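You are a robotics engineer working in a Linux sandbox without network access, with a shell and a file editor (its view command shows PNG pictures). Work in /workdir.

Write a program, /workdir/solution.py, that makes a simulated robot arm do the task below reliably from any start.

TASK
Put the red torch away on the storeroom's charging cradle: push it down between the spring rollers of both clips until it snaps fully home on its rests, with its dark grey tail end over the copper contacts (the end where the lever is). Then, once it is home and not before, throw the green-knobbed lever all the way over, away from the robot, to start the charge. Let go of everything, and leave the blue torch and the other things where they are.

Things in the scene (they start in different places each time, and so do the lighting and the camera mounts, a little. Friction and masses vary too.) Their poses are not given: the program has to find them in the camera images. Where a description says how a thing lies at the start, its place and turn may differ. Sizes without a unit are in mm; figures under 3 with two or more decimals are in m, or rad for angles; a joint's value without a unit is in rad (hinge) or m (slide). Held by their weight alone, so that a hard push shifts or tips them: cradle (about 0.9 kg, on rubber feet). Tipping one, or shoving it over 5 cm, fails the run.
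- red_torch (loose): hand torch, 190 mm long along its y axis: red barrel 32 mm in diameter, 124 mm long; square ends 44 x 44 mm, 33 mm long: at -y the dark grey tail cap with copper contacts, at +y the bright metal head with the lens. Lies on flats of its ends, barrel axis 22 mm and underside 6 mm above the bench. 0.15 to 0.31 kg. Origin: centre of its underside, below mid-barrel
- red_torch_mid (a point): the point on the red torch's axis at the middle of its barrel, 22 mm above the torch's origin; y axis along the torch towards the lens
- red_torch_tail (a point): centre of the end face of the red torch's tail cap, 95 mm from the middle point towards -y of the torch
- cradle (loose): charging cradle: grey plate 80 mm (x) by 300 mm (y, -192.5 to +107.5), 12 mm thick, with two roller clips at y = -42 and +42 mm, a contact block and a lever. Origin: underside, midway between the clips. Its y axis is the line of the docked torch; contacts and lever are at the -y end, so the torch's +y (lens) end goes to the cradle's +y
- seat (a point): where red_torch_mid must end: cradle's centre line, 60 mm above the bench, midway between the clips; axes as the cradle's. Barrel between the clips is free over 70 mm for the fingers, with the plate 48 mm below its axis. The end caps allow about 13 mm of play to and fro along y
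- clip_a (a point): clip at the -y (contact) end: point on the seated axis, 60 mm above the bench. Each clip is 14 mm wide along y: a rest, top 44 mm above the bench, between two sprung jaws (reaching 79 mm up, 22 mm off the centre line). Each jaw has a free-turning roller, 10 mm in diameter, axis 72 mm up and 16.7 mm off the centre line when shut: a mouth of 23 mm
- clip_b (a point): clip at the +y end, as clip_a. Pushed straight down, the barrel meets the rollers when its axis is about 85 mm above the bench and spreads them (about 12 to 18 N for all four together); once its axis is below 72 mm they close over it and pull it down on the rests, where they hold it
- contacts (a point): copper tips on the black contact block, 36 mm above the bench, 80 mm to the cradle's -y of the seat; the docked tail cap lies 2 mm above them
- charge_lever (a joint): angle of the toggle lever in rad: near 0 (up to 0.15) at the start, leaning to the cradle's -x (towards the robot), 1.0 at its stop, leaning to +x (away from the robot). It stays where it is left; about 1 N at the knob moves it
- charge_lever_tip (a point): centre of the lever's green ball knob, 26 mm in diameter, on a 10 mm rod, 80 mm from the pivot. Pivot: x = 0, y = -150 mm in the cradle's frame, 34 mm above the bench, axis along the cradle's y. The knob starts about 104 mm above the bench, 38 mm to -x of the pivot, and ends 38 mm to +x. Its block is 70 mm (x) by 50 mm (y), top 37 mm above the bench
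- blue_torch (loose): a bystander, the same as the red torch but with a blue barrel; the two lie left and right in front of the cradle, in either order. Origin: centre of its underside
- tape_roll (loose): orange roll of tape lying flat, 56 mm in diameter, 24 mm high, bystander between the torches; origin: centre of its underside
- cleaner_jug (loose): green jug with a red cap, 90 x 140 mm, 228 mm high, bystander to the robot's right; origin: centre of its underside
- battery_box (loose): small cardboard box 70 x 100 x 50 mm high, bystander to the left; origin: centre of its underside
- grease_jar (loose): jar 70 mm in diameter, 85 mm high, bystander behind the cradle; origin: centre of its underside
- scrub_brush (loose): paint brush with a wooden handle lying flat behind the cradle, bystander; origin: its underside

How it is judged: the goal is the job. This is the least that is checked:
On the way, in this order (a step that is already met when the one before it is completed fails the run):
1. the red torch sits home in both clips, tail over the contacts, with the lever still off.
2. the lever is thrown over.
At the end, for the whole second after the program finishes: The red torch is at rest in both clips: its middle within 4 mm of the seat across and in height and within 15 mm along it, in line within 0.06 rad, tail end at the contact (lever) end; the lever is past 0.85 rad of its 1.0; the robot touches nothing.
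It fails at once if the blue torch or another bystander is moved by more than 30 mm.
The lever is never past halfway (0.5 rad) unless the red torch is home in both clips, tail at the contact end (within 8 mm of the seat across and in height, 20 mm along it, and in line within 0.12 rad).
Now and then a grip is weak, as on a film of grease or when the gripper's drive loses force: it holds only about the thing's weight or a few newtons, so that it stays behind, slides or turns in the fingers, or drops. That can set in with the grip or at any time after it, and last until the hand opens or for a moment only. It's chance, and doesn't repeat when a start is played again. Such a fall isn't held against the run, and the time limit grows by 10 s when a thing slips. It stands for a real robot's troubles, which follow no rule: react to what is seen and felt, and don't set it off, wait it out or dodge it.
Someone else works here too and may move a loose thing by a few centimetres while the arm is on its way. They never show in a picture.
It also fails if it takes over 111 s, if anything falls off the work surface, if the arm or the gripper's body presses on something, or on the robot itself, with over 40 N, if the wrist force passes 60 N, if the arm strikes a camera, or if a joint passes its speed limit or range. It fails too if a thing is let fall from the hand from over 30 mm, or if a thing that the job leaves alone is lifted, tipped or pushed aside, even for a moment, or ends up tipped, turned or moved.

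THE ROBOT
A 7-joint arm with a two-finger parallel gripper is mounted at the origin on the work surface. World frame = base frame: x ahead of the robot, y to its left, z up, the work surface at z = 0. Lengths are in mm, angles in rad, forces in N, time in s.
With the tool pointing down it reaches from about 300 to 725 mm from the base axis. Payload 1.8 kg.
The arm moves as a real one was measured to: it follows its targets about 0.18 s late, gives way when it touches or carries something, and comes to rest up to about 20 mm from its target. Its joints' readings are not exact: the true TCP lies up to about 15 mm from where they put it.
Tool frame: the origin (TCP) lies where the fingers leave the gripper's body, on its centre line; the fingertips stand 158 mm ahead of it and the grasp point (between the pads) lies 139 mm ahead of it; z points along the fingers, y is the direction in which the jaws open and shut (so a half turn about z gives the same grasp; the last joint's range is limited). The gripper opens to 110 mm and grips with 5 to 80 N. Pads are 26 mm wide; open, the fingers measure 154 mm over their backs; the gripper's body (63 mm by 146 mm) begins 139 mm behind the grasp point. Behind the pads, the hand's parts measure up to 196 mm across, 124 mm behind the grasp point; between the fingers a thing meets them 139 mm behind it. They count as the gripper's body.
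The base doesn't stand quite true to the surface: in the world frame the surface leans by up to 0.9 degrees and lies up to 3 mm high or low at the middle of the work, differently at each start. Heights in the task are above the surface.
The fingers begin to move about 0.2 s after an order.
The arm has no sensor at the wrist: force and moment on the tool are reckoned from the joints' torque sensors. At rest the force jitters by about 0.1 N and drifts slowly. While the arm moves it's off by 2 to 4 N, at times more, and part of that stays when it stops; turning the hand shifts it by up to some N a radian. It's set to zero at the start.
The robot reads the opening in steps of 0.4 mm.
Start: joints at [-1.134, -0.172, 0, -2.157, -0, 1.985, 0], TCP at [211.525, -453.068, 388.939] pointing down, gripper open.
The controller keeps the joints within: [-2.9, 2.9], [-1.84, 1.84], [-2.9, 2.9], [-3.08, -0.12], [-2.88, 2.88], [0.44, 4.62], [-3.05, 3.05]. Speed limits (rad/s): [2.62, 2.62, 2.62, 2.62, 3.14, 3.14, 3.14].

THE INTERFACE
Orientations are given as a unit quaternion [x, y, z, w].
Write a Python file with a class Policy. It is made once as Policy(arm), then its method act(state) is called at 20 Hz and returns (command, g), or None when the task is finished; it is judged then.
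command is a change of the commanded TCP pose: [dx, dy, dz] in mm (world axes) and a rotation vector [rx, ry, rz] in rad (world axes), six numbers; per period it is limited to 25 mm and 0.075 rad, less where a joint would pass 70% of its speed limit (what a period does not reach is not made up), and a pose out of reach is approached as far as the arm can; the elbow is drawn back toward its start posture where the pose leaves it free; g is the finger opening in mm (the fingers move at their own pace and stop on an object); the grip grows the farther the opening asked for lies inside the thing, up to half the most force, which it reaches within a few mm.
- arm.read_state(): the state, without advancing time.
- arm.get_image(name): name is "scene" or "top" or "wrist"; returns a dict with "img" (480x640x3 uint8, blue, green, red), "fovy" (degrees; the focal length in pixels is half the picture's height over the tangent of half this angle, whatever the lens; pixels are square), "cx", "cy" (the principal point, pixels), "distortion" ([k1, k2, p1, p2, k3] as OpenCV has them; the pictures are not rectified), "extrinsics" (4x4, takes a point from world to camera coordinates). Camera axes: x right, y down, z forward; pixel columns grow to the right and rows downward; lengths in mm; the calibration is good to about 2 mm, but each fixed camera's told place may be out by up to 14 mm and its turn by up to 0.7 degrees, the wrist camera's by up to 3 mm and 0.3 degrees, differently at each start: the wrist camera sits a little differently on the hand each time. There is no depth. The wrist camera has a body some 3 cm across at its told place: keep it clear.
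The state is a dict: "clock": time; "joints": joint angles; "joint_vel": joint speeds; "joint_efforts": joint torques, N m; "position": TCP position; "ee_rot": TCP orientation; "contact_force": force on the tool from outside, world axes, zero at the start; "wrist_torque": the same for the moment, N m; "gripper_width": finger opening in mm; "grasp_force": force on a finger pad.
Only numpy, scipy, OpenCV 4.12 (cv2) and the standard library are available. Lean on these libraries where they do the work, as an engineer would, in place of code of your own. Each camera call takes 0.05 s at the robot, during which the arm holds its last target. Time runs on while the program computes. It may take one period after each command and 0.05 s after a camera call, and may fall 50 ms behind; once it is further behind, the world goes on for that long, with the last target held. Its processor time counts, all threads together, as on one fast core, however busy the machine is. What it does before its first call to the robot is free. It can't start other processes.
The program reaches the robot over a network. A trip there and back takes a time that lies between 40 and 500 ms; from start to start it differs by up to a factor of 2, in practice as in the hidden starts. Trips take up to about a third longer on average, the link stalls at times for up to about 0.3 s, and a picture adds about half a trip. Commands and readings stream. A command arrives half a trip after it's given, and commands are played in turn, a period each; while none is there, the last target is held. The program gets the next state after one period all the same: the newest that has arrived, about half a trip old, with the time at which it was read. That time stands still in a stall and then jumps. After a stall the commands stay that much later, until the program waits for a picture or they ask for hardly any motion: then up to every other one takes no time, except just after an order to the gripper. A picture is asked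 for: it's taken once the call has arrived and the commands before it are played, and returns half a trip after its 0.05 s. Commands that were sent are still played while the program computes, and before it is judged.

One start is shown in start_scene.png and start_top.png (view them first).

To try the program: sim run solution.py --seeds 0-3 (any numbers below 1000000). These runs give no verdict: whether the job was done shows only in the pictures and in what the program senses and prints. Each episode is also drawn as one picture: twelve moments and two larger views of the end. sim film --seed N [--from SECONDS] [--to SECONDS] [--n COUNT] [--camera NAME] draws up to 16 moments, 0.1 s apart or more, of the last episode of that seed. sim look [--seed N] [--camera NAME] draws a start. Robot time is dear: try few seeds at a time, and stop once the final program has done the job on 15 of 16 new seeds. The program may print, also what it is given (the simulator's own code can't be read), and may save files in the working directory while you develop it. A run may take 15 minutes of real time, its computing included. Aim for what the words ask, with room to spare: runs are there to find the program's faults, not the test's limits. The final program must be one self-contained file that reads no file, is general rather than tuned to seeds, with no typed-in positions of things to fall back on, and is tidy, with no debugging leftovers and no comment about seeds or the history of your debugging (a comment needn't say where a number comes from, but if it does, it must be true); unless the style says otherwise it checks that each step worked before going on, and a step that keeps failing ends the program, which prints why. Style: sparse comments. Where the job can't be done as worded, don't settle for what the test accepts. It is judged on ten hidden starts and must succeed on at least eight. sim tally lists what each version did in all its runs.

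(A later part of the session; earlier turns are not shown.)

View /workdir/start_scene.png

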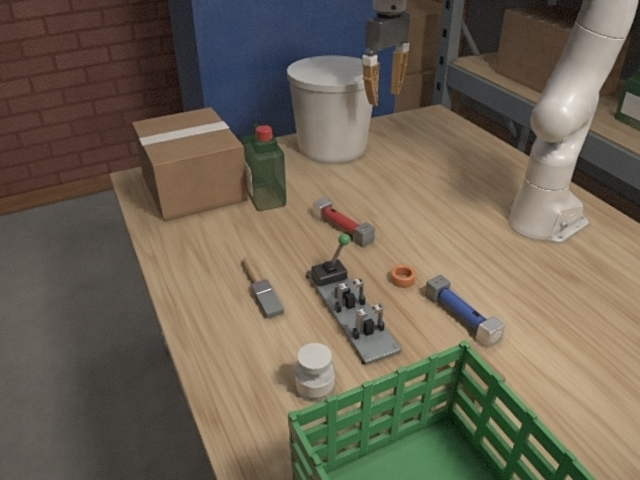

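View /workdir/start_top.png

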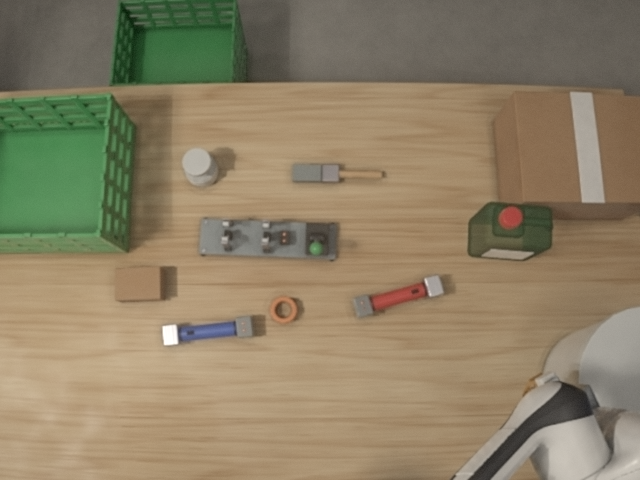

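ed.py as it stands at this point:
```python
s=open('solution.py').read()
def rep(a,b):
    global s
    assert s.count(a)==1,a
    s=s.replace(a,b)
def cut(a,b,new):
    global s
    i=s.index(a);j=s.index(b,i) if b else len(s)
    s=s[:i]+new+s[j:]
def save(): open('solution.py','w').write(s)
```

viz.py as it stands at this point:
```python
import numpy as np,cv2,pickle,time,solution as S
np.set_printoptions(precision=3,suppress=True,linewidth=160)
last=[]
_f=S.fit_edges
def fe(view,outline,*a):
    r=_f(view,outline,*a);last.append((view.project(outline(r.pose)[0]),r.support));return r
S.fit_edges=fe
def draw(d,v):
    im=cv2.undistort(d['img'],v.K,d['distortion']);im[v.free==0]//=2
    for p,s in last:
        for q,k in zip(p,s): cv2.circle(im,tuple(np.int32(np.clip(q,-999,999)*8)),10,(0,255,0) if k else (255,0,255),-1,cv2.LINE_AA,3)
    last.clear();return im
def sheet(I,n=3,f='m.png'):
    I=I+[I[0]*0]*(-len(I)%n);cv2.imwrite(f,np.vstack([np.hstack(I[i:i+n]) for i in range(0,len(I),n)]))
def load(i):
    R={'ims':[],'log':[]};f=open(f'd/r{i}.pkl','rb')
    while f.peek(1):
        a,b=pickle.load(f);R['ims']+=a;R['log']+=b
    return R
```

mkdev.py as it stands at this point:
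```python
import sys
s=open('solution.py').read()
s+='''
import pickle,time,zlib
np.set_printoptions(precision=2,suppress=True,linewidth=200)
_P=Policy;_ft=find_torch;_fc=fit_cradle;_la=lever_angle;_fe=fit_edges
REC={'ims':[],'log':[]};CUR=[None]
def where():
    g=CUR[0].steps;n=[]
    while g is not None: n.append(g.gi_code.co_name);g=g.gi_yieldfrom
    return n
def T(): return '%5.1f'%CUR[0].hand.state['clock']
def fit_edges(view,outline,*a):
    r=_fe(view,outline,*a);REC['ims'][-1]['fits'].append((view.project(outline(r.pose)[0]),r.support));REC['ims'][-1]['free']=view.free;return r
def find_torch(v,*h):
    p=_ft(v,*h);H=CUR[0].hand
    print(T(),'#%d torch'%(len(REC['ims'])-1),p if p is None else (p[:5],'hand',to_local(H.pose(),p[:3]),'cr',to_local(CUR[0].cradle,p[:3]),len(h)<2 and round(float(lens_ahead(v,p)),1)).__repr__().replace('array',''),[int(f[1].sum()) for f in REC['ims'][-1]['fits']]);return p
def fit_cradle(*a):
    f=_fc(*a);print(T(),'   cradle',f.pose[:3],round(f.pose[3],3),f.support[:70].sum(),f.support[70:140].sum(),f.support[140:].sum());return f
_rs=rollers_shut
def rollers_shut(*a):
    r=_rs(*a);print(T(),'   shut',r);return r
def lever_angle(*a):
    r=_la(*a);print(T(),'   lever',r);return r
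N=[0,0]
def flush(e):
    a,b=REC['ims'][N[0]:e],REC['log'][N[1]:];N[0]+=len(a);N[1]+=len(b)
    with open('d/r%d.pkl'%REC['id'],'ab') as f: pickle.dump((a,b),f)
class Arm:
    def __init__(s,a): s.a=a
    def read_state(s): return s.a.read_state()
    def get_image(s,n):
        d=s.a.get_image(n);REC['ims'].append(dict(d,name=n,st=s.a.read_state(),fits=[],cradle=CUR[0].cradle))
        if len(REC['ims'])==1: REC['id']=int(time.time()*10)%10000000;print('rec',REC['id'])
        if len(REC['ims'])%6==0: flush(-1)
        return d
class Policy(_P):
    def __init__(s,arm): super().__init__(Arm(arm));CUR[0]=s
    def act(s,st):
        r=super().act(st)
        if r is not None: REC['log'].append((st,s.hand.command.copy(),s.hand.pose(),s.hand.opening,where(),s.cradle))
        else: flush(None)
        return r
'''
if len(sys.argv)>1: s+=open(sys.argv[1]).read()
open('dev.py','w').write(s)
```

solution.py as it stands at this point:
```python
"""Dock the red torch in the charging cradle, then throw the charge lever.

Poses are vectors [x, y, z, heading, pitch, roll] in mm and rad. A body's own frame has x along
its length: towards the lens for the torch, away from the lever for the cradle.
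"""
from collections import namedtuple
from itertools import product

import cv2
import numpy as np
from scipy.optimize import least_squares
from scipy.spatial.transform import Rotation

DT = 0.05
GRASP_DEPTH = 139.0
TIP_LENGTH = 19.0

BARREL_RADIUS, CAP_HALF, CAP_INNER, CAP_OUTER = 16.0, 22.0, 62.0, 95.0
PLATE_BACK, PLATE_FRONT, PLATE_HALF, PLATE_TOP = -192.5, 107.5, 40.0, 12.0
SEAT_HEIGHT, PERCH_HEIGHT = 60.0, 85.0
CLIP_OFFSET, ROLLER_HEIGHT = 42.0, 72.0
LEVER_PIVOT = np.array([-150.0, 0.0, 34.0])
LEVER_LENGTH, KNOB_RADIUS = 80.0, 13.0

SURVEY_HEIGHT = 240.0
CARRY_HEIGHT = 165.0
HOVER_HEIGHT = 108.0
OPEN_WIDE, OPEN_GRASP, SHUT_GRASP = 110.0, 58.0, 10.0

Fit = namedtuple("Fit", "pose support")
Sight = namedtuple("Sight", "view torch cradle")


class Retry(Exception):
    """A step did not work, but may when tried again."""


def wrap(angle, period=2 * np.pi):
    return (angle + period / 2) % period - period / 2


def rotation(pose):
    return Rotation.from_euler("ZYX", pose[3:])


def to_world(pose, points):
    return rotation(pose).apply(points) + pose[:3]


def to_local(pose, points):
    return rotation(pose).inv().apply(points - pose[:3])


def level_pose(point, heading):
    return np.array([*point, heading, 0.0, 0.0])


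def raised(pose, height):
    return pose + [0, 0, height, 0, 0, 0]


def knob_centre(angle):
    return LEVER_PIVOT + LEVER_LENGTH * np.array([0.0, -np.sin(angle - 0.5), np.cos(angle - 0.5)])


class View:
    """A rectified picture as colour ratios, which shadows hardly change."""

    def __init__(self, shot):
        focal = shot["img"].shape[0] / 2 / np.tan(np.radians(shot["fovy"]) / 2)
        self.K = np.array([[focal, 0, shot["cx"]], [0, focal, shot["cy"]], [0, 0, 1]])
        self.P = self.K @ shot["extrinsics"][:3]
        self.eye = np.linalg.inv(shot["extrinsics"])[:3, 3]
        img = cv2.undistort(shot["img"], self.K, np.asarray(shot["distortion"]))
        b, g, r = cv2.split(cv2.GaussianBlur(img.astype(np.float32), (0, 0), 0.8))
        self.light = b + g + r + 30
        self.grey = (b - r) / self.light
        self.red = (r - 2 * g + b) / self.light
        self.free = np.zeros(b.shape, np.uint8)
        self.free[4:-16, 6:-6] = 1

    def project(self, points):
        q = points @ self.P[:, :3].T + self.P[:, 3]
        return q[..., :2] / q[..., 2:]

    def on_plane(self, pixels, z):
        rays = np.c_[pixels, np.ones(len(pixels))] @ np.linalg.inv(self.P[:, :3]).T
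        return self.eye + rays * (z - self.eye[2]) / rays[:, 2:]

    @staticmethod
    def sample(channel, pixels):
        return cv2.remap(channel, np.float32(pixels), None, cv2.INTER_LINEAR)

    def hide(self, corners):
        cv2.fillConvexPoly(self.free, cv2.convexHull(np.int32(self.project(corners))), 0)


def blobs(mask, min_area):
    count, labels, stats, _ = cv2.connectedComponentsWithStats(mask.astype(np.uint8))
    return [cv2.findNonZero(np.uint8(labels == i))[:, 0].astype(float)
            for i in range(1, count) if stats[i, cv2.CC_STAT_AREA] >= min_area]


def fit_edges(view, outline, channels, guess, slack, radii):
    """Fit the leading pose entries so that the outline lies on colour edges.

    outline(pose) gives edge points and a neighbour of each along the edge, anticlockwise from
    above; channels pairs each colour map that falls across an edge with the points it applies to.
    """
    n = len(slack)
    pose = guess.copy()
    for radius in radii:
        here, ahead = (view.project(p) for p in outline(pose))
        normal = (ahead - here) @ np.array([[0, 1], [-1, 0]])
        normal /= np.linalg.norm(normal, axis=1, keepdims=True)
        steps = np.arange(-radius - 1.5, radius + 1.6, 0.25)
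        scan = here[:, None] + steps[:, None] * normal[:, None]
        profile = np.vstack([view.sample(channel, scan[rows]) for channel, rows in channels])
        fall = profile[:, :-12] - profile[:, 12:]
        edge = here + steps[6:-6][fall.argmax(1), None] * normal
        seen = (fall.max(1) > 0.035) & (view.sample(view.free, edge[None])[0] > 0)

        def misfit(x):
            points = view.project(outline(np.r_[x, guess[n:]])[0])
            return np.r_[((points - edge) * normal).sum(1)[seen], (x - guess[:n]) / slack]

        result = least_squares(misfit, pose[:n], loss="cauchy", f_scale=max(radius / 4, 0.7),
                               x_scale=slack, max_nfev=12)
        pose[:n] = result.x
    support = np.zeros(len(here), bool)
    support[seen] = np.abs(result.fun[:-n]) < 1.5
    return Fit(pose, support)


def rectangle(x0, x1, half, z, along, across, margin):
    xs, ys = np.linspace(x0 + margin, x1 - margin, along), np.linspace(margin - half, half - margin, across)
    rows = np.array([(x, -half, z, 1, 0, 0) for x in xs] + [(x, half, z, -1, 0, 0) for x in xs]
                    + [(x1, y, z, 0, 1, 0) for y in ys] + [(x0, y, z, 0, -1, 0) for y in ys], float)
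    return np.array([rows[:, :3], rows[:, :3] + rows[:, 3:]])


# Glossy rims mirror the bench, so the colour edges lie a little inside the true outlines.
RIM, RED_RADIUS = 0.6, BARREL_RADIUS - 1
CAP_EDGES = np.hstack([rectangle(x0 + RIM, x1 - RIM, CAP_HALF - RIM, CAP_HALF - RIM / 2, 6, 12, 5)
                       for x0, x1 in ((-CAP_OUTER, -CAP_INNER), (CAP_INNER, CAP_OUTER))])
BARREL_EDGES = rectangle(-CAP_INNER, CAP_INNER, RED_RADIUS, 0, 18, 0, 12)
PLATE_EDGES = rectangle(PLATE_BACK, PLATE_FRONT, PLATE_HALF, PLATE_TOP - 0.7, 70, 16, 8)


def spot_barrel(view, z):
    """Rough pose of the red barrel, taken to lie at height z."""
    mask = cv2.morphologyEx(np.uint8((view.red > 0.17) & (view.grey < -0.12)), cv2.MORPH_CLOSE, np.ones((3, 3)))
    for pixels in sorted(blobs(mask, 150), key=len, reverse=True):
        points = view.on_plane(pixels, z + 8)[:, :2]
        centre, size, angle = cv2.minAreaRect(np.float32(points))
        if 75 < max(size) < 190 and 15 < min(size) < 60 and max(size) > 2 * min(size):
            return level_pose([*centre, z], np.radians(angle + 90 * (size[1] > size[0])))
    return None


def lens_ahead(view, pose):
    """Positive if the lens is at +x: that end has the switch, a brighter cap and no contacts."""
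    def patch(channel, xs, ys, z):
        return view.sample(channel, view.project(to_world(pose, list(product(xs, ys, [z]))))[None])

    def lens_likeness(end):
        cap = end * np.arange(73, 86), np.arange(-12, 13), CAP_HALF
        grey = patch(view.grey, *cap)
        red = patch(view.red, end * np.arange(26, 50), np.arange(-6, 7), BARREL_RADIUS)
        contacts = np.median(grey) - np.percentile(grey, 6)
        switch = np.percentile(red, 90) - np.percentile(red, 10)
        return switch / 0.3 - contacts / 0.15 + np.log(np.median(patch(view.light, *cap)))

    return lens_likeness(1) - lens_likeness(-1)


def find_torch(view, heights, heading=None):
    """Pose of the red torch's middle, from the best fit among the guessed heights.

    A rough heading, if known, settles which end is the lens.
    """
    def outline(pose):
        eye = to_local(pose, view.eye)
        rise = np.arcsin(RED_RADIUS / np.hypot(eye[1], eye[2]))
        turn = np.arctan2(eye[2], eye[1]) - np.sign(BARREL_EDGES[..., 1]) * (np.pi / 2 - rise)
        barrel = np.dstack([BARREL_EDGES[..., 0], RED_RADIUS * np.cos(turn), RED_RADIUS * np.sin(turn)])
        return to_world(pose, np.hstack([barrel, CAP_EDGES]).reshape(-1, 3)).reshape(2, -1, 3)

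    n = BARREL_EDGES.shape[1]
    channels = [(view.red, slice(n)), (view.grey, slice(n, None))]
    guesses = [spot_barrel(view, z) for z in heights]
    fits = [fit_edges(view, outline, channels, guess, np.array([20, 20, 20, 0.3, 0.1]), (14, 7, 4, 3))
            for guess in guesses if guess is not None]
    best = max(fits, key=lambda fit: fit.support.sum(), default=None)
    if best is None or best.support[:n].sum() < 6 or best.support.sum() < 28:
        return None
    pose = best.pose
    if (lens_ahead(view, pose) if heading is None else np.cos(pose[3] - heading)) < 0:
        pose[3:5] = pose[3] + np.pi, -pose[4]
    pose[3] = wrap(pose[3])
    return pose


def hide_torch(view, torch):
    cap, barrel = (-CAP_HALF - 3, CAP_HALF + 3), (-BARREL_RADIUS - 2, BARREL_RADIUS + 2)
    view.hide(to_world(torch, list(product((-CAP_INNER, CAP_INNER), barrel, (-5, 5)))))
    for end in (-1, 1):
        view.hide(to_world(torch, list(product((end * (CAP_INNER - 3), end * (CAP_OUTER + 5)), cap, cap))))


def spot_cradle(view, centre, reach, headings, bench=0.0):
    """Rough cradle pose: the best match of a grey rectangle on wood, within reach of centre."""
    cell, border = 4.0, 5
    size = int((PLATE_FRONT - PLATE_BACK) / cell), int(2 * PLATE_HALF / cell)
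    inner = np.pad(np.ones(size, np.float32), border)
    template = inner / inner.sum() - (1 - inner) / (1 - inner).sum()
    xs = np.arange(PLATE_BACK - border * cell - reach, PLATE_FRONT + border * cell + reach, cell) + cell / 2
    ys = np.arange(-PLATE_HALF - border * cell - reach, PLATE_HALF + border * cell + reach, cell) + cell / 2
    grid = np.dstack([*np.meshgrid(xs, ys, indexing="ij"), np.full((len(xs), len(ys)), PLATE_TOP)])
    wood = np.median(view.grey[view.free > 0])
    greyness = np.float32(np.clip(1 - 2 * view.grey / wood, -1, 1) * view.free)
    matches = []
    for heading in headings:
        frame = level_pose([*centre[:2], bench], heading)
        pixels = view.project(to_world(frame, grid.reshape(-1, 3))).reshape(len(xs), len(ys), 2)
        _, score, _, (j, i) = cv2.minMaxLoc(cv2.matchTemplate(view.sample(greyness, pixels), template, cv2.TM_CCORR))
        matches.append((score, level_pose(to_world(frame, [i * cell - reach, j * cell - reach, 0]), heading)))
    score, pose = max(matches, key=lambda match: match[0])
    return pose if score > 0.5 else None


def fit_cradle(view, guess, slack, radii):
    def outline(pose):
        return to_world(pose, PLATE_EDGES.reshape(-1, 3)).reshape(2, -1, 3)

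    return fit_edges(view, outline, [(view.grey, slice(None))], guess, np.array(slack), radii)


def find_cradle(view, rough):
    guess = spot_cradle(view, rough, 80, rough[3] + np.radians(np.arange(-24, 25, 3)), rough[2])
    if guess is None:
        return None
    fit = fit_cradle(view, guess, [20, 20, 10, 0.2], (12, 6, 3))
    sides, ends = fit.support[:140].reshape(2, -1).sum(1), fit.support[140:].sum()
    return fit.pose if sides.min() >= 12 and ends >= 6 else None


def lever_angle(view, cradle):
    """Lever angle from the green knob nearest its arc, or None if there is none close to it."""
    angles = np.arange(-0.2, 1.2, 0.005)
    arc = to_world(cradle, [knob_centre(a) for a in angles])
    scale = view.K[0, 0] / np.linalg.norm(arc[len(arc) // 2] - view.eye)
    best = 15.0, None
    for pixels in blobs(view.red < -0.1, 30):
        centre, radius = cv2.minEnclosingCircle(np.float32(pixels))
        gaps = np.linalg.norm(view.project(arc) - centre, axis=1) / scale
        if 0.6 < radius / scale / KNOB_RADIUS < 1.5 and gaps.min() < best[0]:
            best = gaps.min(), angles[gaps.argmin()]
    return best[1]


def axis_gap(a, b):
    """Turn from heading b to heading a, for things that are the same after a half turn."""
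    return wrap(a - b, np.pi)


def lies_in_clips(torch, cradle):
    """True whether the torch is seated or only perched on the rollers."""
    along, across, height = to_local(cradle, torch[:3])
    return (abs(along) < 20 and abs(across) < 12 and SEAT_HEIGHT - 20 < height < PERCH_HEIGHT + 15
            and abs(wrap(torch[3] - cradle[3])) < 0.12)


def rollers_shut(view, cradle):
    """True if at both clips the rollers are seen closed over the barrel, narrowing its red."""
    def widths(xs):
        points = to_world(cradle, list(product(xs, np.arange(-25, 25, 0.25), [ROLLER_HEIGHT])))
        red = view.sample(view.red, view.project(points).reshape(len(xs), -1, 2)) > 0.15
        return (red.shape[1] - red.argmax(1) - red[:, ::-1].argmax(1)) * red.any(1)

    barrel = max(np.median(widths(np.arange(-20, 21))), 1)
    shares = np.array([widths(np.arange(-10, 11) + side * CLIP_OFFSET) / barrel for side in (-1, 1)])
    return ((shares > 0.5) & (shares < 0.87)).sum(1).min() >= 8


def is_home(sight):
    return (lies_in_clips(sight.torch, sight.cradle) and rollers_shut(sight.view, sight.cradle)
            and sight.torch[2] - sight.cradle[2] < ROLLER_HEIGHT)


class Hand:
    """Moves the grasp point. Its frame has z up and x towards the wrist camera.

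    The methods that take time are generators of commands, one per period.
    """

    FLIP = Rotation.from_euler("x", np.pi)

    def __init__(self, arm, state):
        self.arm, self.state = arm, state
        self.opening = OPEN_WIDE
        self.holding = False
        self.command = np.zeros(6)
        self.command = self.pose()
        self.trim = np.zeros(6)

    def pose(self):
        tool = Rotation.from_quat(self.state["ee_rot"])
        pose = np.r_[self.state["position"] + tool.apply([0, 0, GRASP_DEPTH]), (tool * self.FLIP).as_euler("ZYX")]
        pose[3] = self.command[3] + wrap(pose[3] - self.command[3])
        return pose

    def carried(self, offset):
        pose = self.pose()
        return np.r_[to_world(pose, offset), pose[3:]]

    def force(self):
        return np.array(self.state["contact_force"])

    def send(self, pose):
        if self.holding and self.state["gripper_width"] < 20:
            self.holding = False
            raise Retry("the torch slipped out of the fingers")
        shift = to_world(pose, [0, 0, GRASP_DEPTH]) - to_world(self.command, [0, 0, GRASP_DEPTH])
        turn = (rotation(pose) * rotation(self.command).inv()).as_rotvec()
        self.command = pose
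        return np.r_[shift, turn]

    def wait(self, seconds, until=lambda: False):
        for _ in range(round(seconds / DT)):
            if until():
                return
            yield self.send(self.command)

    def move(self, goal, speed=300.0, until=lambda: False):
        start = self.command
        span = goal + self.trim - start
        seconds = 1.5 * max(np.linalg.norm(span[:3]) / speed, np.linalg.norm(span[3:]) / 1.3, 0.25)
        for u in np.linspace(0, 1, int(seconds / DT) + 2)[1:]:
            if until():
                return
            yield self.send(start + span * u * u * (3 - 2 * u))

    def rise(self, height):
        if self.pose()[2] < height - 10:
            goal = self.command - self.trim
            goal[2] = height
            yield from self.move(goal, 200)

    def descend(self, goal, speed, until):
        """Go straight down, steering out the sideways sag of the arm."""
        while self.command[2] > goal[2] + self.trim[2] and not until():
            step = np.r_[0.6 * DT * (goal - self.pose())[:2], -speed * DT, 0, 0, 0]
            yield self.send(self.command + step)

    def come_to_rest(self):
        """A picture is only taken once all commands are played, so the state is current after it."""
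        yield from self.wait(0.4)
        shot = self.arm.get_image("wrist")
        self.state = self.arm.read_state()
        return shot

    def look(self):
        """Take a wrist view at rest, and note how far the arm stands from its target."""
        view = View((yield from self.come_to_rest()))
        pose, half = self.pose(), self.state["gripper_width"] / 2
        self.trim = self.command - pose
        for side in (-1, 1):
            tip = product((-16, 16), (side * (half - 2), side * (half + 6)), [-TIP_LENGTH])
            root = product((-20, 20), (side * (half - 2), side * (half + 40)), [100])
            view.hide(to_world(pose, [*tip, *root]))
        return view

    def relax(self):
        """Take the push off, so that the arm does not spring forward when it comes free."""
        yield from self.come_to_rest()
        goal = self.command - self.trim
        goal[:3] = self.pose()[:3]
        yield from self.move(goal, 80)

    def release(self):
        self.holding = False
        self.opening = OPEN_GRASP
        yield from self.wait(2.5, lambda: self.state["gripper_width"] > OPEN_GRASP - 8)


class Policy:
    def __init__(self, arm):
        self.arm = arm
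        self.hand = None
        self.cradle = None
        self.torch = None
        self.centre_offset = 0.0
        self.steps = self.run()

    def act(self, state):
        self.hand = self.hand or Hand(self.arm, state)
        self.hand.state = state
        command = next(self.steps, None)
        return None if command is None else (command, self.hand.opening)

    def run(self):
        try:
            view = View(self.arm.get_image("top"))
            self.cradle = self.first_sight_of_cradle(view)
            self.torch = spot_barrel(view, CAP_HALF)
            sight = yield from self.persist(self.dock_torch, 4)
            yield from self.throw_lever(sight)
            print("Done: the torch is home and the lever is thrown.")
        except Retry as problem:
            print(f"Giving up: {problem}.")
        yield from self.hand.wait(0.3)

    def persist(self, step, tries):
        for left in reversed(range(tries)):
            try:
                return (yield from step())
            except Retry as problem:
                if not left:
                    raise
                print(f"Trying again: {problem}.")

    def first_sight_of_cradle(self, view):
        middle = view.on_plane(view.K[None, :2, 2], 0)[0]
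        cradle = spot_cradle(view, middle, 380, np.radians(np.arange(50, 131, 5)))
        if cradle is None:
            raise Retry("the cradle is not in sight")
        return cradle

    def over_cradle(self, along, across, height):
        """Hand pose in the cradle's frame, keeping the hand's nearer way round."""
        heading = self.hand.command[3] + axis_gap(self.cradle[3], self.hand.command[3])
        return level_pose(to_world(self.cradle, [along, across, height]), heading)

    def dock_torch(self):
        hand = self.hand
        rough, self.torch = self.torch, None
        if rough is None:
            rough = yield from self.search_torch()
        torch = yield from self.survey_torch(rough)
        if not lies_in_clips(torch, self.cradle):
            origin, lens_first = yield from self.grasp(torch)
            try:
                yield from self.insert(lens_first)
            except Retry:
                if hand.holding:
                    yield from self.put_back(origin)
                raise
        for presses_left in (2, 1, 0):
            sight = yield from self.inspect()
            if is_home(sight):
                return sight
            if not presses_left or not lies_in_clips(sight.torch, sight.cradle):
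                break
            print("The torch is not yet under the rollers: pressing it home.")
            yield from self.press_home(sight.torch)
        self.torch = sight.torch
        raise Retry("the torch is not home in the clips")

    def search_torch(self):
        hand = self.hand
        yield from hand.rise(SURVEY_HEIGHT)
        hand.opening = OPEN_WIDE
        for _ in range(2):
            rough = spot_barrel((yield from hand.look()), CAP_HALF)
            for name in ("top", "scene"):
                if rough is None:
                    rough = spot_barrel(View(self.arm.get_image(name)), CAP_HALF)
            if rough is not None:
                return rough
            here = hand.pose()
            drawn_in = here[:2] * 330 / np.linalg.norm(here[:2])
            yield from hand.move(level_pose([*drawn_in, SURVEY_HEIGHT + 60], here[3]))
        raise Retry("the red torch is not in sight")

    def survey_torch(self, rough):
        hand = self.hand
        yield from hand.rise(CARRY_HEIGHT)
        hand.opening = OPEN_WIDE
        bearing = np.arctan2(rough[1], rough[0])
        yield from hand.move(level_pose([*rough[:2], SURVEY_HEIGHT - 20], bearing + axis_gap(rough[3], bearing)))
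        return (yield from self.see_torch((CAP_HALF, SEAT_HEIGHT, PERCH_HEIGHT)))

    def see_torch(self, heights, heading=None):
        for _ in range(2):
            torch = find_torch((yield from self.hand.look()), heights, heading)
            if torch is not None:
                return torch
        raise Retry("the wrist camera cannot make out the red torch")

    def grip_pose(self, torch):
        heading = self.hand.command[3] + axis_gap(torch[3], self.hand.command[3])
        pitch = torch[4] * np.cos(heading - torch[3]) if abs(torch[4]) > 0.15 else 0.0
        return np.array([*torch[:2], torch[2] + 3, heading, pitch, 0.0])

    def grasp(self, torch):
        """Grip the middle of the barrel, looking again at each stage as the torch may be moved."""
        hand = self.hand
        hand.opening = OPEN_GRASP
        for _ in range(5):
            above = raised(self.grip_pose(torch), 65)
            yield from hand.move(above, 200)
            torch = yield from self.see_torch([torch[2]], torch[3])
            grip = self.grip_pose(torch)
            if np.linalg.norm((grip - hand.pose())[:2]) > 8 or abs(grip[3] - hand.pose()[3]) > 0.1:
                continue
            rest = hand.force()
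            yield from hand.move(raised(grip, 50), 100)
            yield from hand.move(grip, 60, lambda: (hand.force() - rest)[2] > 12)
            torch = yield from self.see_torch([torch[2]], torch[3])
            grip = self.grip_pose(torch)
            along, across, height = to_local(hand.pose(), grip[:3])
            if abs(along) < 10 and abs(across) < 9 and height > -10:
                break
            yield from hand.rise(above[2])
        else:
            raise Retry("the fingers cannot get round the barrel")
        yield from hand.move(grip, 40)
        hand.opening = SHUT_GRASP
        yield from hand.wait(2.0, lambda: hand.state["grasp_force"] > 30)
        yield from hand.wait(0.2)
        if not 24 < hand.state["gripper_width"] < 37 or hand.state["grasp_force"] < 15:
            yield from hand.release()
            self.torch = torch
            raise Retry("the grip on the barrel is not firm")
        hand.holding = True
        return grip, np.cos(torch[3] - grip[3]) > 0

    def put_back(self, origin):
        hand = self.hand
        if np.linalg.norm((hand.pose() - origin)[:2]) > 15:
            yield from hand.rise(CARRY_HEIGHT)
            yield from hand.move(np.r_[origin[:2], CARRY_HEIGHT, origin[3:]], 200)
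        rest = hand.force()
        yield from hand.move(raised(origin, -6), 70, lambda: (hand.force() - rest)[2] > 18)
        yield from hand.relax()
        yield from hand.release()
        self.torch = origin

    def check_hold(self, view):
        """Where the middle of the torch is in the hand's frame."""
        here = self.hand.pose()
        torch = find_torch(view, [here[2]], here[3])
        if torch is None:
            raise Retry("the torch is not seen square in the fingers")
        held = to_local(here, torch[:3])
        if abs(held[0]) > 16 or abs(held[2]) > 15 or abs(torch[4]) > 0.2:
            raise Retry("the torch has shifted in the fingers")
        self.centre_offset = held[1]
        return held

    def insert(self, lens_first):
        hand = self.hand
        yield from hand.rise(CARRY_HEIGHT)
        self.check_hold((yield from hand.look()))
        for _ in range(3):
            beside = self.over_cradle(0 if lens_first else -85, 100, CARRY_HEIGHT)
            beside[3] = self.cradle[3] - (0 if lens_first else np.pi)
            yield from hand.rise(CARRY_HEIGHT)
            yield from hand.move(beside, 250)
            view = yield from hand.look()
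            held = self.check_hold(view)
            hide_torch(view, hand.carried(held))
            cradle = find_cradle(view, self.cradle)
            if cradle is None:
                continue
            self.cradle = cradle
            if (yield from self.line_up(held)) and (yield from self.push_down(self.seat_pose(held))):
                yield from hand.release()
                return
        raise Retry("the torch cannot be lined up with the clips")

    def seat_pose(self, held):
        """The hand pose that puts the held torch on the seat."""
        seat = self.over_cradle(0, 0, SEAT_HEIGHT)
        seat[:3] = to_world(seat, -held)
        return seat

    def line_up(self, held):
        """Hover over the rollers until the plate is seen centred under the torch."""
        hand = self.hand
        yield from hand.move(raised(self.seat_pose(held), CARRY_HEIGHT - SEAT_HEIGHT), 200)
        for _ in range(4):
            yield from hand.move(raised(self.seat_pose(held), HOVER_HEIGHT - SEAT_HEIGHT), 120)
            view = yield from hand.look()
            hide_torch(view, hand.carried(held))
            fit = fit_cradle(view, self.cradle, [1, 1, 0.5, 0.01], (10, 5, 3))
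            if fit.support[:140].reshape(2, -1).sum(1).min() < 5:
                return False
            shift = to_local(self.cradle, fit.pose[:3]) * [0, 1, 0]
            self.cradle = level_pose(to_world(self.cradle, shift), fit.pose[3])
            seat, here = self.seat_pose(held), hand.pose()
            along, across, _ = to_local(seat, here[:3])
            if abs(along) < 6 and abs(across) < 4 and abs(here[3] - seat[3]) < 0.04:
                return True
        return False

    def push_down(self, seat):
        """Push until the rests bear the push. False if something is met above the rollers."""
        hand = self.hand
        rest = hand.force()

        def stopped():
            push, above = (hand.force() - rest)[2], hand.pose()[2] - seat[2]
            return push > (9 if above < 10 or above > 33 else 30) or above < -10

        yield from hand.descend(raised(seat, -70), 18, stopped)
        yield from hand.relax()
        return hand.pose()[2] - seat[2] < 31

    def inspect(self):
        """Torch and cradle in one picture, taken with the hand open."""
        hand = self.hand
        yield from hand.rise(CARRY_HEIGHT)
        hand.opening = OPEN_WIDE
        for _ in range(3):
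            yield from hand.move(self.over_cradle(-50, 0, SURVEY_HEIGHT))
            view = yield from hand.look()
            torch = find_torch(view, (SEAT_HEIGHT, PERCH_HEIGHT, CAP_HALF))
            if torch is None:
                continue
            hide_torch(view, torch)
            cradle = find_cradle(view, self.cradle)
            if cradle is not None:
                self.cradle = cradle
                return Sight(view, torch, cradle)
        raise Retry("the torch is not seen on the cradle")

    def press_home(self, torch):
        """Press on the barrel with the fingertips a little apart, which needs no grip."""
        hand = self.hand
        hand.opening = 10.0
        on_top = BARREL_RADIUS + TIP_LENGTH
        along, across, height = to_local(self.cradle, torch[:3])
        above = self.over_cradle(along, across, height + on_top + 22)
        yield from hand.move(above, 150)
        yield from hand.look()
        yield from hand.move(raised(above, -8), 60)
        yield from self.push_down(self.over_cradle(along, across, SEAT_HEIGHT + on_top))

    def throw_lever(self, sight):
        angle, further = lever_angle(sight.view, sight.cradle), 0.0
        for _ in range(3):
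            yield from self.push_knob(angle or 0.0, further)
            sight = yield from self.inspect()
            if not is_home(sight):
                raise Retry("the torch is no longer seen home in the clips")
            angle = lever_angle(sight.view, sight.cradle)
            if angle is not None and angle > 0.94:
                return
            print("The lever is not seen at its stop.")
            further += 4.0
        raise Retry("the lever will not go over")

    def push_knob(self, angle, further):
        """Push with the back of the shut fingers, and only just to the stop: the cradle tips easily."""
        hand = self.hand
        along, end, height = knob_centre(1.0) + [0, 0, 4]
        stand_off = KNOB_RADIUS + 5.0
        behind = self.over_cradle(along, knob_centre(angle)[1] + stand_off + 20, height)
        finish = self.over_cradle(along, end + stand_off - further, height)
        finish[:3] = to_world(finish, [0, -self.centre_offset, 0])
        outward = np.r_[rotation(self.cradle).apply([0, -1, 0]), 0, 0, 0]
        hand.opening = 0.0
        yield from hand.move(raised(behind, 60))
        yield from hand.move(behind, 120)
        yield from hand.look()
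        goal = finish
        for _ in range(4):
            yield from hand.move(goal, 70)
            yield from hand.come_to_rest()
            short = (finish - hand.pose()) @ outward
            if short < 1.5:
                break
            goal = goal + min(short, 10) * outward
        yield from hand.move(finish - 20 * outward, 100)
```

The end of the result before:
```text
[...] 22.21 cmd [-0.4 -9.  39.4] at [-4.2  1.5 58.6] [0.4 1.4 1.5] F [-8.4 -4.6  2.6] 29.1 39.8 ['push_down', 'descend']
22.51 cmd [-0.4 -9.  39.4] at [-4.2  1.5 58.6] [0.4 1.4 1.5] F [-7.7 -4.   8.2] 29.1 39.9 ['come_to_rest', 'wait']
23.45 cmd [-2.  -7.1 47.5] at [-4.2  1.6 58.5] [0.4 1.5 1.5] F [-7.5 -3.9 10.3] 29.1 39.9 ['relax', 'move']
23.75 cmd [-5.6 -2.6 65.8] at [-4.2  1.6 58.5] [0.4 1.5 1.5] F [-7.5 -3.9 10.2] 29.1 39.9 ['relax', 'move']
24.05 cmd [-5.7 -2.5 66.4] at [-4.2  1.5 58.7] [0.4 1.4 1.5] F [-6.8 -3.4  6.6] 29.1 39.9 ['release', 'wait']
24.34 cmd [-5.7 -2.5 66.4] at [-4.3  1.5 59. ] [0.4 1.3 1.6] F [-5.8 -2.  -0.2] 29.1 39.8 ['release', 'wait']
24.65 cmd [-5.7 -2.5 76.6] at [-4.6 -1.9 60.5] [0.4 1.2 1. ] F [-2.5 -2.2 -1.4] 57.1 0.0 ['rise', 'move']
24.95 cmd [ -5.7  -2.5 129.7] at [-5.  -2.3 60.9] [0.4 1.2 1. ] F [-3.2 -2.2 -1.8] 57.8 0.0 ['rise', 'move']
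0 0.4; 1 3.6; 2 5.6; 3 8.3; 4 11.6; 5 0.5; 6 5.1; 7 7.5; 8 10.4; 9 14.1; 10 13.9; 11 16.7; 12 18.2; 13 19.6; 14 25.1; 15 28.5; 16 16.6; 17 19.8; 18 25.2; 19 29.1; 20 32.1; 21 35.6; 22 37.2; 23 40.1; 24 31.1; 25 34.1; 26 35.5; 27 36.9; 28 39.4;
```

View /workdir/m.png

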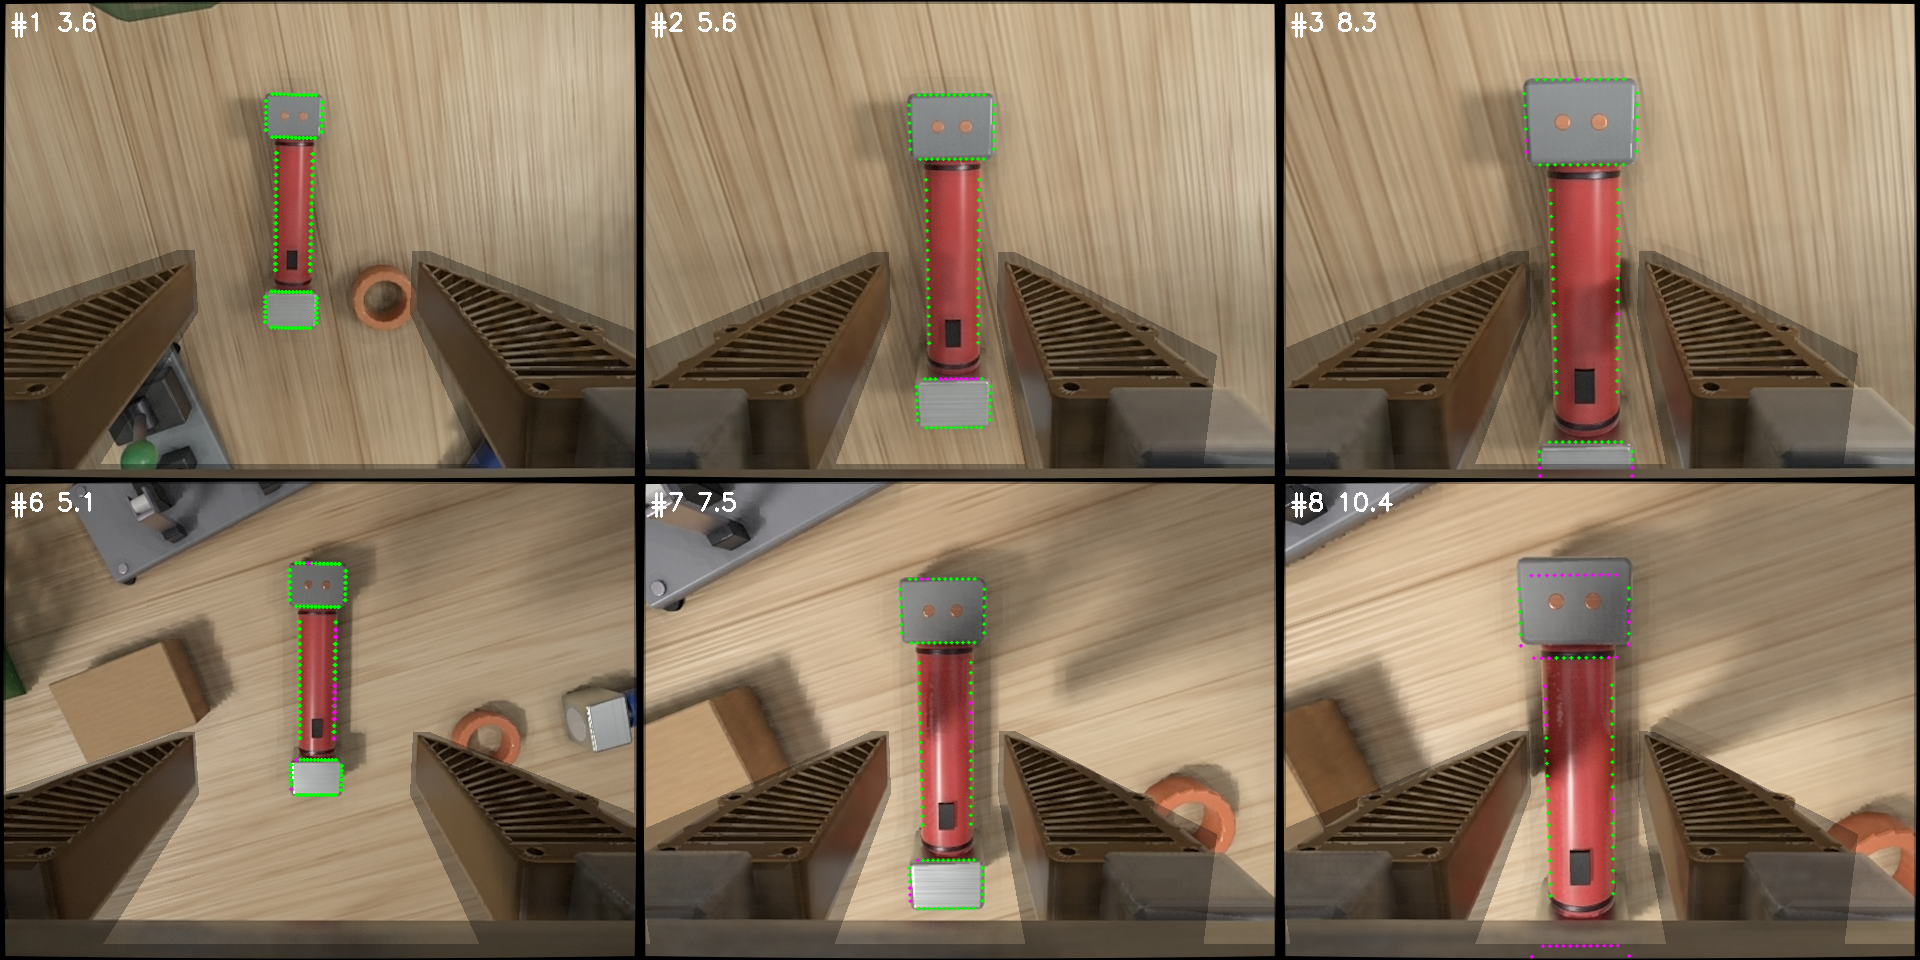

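```bash
cd /workdir; python3 - <<'E'
from ed import *
rep('''    @staticmethod
    def sample''','''    def pixels_per_mm(self, point):
        return self.K[0, 0] / np.linalg.norm(point - self.eye)

    @staticmethod
    def sample''')
rep("np.abs(result.fun[:-n]) < 1.5","np.abs(result.fun[:-n]) < max(1.5, 1.1 * view.pixels_per_mm(pose[:3]))")
rep('''    mask = cv2.morphologyEx(np.uint8((view.red > 0.17) & (view.grey < -0.12)), cv2.MORPH_CLOSE, np.ones((3, 3)))
''','''    bridge = int(2.5 * view.pixels_per_mm(np.r_[view.eye[:2], z])) * 2 + 1
    mask = np.uint8((view.red > 0.17) & (view.grey < -0.12) & (view.free > 0))
    mask = cv2.morphologyEx(mask, cv2.MORPH_CLOSE, np.ones((bridge, bridge)))
''')
rep('''    guesses = [spot_barrel(view, z) for z in heights]
    fits = [fit_edges(view, outline, channels, guess, np.array([20, 20, 20, 0.3, 0.1]), (14, 7, 4, 3))
            for guess in guesses if guess is not None]
''','''    spots = [spot_barrel(view, z) for z in heights]
    guesses = [level_pose(to_world(spot, [shift, 0, 0]), spot[3])
               for spot in spots if spot is not None for shift in (0, -7, 7)]
    fits = [fit_edges(view, outline, channels, guess, np.array([20, 20, 20, 0.3, 0.1]), (14, 7, 4, 3))
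            for guess in guesses]
''')
rep("scale = view.K[0, 0] / np.linalg.norm(arc[len(arc) // 2] - view.eye)","scale = view.pixels_per_mm(arc.mean(0))")
cut("def lies_in_clips","def rollers_shut",'''def torch_in_clips(view, cradle):
    """The torch's pose if it lies lens forward along the clips, seated or only perched; else None."""
    torch = spot_barrel(view, cradle[2] + SEAT_HEIGHT)
    if torch is None:
        return None
    along, across, _ = to_local(cradle, torch[:3])
    turn = axis_gap(torch[3], cradle[3])
    torch[3] = cradle[3] + turn
    in_line = abs(along) < 25 and abs(across) < 10 and abs(turn) < 0.12
    return torch if in_line and lens_ahead(view, torch) > 0 else None


''')
cut("def is_home","class Hand",'''def is_home(sight):
    return sight.torch is not None and rollers_shut(sight.view, sight.cradle)


''')
cut("    def dock_torch","    def search_torch",'''    def dock_torch(self):
        rough, self.torch = self.torch, None
        if rough is None:
            rough = yield from self.search_torch()
        near_clips = np.linalg.norm(rough[:2] - self.cradle[:2]) < 80
        sight = (yield from self.inspect()) if near_clips else None
        if sight is None or sight.torch is None:
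            yield from self.fetch_and_insert(rough)
            sight = yield from self.inspect()
        for _ in range(2):
            if sight.torch is not None and not is_home(sight):
                print("The torch is not yet under the rollers: pressing it home.")
                yield from self.press_home(sight.torch)
                sight = yield from self.inspect()
        if not is_home(sight):
            raise Retry("the torch is not home in the clips")
        return sight

    def fetch_and_insert(self, rough):
        torch = yield from self.survey_torch(rough)
        origin, lens_first = yield from self.grasp(torch)
        try:
            yield from self.lift()
            yield from self.insert(lens_first)
        except Retry:
            if self.hand.holding:
                yield from self.put_back(origin)
            raise

''')
rep('''    def insert(self, lens_first):
        hand = self.hand
        yield from hand.rise(CARRY_HEIGHT)
        self.check_hold((yield from hand.look()))
''','''    def lift(self):
        hand = self.hand
        yield from hand.rise(CARRY_HEIGHT, hand.grip_weak)
        view = yield from hand.look()
        if hand.grip_weak():
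            raise Retry("the grip has gone weak")
        self.check_hold(view)

    def insert(self, lens_first):
        hand = self.hand
''')
rep('''    def rise(self, height):''','''    def rise(self, height, until=lambda: False):''')
rep("yield from self.move(goal, 200)\n","yield from self.move(goal, 200, until)\n")
rep('''    def send(self''','''    def grip_weak(self):
        return self.state["grasp_force"] < 15

    def send(self''')
rep('''or hand.state["grasp_force"] < 15:''','or hand.grip_weak():')
cut("            torch = find_torch(view, (SEAT_HEIGHT, PERCH_HEIGHT, CAP_HALF))","    def press_home",'''            barrel = spot_barrel(view, self.cradle[2] + SEAT_HEIGHT)
            cradle = find_cradle(view if barrel is None else view_past_torch(view, barrel), self.cradle)
            if cradle is not None:
                self.cradle = cradle
                return Sight(view, torch_in_clips(view, cradle), cradle)
        raise Retry("the wrist camera cannot make out the cradle")

''')
cut("def hide_torch","def spot_cradle",'''def view_past_torch(view, torch):
    """A copy of the view with the torch masked out."""
    view = copy(view)
    view.free = view.free.copy()
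    cap, barrel = (-CAP_HALF - 3, CAP_HALF + 3), (-BARREL_RADIUS - 2, BARREL_RADIUS + 2)
    view.hide(to_world(torch, list(product((-CAP_INNER, CAP_INNER), barrel, (-5, 5)))))
    for end in (-1, 1):
        view.hide(to_world(torch, list(product((end * (CAP_INNER - 3), end * (CAP_OUTER + 8)), cap, cap))))
    return view


''')
rep("from itertools","from copy import copy\nfrom itertools")
rep('''            hide_torch(view, hand.carried(held))
            cradle = find_cradle(view, self.cradle)''','''            cradle = find_cradle(view_past_torch(view, hand.carried(held)), self.cradle)''')
rep('''            view = yield from hand.look()
            hide_torch(view, hand.carried(held))
''','''            view = view_past_torch((yield from hand.look()), hand.carried(held))
''')
rep('''        along, across, height = to_local(self.cradle, torch[:3])
        above = self.over_cradle(along, across, height + on_top + 22)
        yield from hand.move(above, 150)
        yield from hand.look()
        yield from hand.move(raised(above, -8), 60)
        yield from self.push_down(self.over_cradle(along, across, SEAT_HEIGHT + on_top))
''','''        seat = self.over_cradle(0, 0, SEAT_HEIGHT + BARREL_RADIUS + TIP_LENGTH)
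        for _ in range(3):
            yield from hand.move(raised(seat, HOVER_HEIGHT - SEAT_HEIGHT), 150)
            yield from hand.look()
            if np.linalg.norm((hand.pose() - seat)[:2]) < 4:
                break
        yield from self.push_down(seat)
''')
rep("        on_top = BARREL_RADIUS + TIP_LENGTH\n","")
rep("def press_home(self, torch)","def press_home(self)");rep("self.press_home(sight.torch)","self.press_home()")
save()
s=open('mkdev.py').read()
s=s.replace("int(time.time()*10)%10000000","zlib.crc32(d['img'].tobytes()+str(time.time()).encode())%100000")
s=s.replace("def lever_angle(*a):","_tc=torch_in_clips\ndef torch_in_clips(v,c):\n    r=_tc(v,c);print(T(),'   inclips',r is not None and (to_local(c,r[:3]),round(r[3]-c[3],3),round(lens_ahead(v,r),1)));return r\ndef lever_angle(*a):")
open('mkdev.py','w').write(s)
E
cat > t4.py <<'E'
from viz import *
import sys
for r in sys.argv[1:]:
  R=load(r)
  for i,d in enumerate(R['ims']):
    if d['name']!='wrist' or not d['fits']: continue
    st=d['st'];v=S.View(d);v.free=d['free'].copy()
    Rr=S.Rotation.from_quat(st['ee_rot']);g=st['position']+Rr.apply([0,0,139])
    if np.linalg.norm(g[:2]-d['cradle'][:2])<80 and g[2]>200:
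        v=S.View(d);b=S.spot_barrel(v,d['cradle'][2]+60);c=S.find_cradle(S.view_past_torch(v,b),d['cradle']);t=S.torch_in_clips(v,c)
        print(r,i,'insp',c,S.to_local(c,t[:3]),round(t[3]-c[3],3),round(S.lens_ahead(v,t),1),S.rollers_shut(v,c),S.lever_angle(v,c))
    elif len(d['fits'][0][1])<150:
        v=S.View(d);last.clear();t=S.find_torch(v,[g[2] if st['gripper_width']<40 else 22],0)
        print(r,i,t is not None and (Rr.inv().apply(t[:3]-g),t[4].round(2)),[int(l[1].sum()) for l in last])
E
python3 t4.py 2194598 2194601 2194602
```

```text
2194598 1 (array([ -5.013, -13.167, 198.683]), np.float64(-0.01)) [94, 94, 97]
2194598 2 (array([-0.25 , -4.31 , 65.134]), np.float64(-0.03)) [88, 73, 88]
2194598 3 (array([ 0.901, -2.177,  6.204]), np.float64(-0.05)) [69, 56, 70]
2194598 4 (array([ 0.714, -1.076,  8.249]), np.float64(-0.05)) [62, 52, 59]
2194598 5 (array([ 2.825, -1.197,  5.62 ]), np.float64(-0.08)) [69, 50, 69]
2194598 8 insp [695.599 141.16    0.97    1.503   0.      0.   ] [-4.092  0.798 60.   ] 0.005 1.8 True 0.07500000000000023
2194598 11 insp [695.341 141.224   0.53    1.504   0.      0.   ] [-3.691  0.805 60.   ] 0.005 1.8 True 0.07500000000000023
2194598 14 insp [695.302 140.489  -0.418   1.505   0.      0.   ] [-3.411  0.862 60.   ] 0.001 1.9 True 0.07500000000000023
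2194598 15 insp [695.862 143.518   2.326   1.506   0.      0.   ] [-7.496  1.024 60.   ] 0.008 2.0 True 0.07500000000000023
2194598 16 insp [695.291 141.353  -0.46    1.502   0.      0.   ] [-3.848  0.623 60.   ] 0.002 1.8 True 0.08000000000000024
2194598 19 insp [695.27  140.774   0.144   1.505   0.      0.   ] [-3.493  0.772 60.   ] 0.002 1.9 True 0.07000000000000023
2194598 22 insp [695.208 140.476  -0.419   1.505   0.      0.   ] [-3.027  0.772 60.   ] -0.004 1.8 True 0.08000000000000024
2194598 23 insp [695.901 143.613   2.092   1.506   0.      0.   ] [-7.558  1.008 60.   ] 0.01 2.1 True 0.08000000000000024
2194598 24 insp [695.249 140.743  -1.245   1.503   0.      0.   ] [-3.279  0.967 60.   ] -0.001 1.9 True 0.07500000000000023
2194598 27 insp [695.226 140.383  -0.838   1.506   0.      0.   ] [-2.931  0.605 60.   ] 0.005 1.9 True 0.07000000000000023
2194598 30 insp [695.263 140.674  -0.227   1.505   0.      0.   ] [-3.189  0.773 60.   ] -0.003 1.9 True 0.07500000000000023
2194598 31 insp [695.896 143.656   2.306   1.506   0.      0.   ] [-7.634  0.345 60.   ] 0.018 2.1 True 0.08000000000000024
2194598 32 insp [695.217 140.97   -1.296   1.503   0.      0.   ] [-3.789  0.85  60.   ] -0.003 1.9 True 0.07500000000000023
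2194598 36 insp [695.301 140.364  -0.431   1.504   0.      0.   ] [-3.156  1.05  60.   ] -0.004 1.9 True 0.985000000000001
2194601 1 (array([  8.148, -15.222, 190.503]), np.float64(-0.0)) [108, 108, 108]
2194601 2 (array([-2.529,  3.466, 65.791]), np.float64(0.01)) [101, 101, 77]
2194601 3 (array([-2.215,  1.042,  7.076]), np.float64(0.03)) [69, 88, 44]
2194601 4 (array([-1.979,  0.721,  8.643]), np.float64(0.03)) [74, 75, 62]
2194601 6 (array([ 17.719,   4.487, 195.56 ]), np.float64(-0.03)) [96, 97, 95]
2194601 7 (array([-4.427, -1.156, 67.494]), np.float64(-0.0)) [100, 100, 62]
2194601 8 (array([-1.602, -2.019,  7.035]), np.float64(-0.05)) [71, 71, 47]
2194601 9 (array([3.991, 0.007, 2.772]), np.float64(-0.05)) [78, 77, 60]
2194601 10 (array([-3.484,  0.418,  8.236]), np.float64(-0.01)) [78, 78, 65]
2194601 15 insp [665.608 151.735   6.35    1.744   0.      0.   ] [-0.365  0.664 60.   ] 0.003 1.8 True 0.1400000000000003
2194601 16 (array([4.023, 0.164, 3.34 ]), np.float64(-0.02)) [73, 74, 50]
2194601 19 insp [699.304 144.122  -6.855   1.71    0.      0.   ] [ 6.271  0.724 60.   ] -0.006 2.0 True -0.024999999999999856
2194601 23 insp [699.155 144.684  -5.918   1.71    0.      0.   ] [ 6.152  0.531 60.   ] 0.015 2.1 True 0.9900000000000011
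2194601 28 insp [665.198 151.781   6.08    1.743   0.      0.   ] [-0.287  0.536 60.   ] 0.003 1.7 True 0.9900000000000011
2194602 1 (array([  5.614,  29.201, 194.496]), np.float64(0.03)) [103, 103, 103]
2194602 2 (array([ 1.085, -2.973, 64.612]), np.float64(0.01)) [95, 95, 92]
2194602 3 (array([ 0.986, -4.157,  7.526]), np.float64(-0.0)) [81, 54, 81]
2194602 4 (array([ -9.74 ,  -6.675, 194.278]), np.float64(0.02)) [103, 103, 103]
2194602 5 (array([ 8.498,  3.074, 65.468]), np.float64(0.01)) [94, 92, 74]
2194602 6 (array([ 1.061, -1.388,  6.175]), np.float64(-0.01)) [81, 56, 81]
2194602 7 (array([-0.105, -0.67 ,  4.709]), np.float64(-0.02)) [72, 54, 72]
2194602 8 (array([ 0.219, -0.591,  4.045]), np.float64(0.02)) [70, 70, 55]
2194602 13 insp [601.22  106.815  -0.02    1.451   0.      0.   ] [ 1.718  0.672 60.   ] 0.001 1.5 True 0.09000000000000025
2194602 17 insp [600.842 107.313  -0.51    1.451   0.      0.   ] [ 2.135  0.792 60.   ] 0.011 1.6 True 0.985000000000001
```

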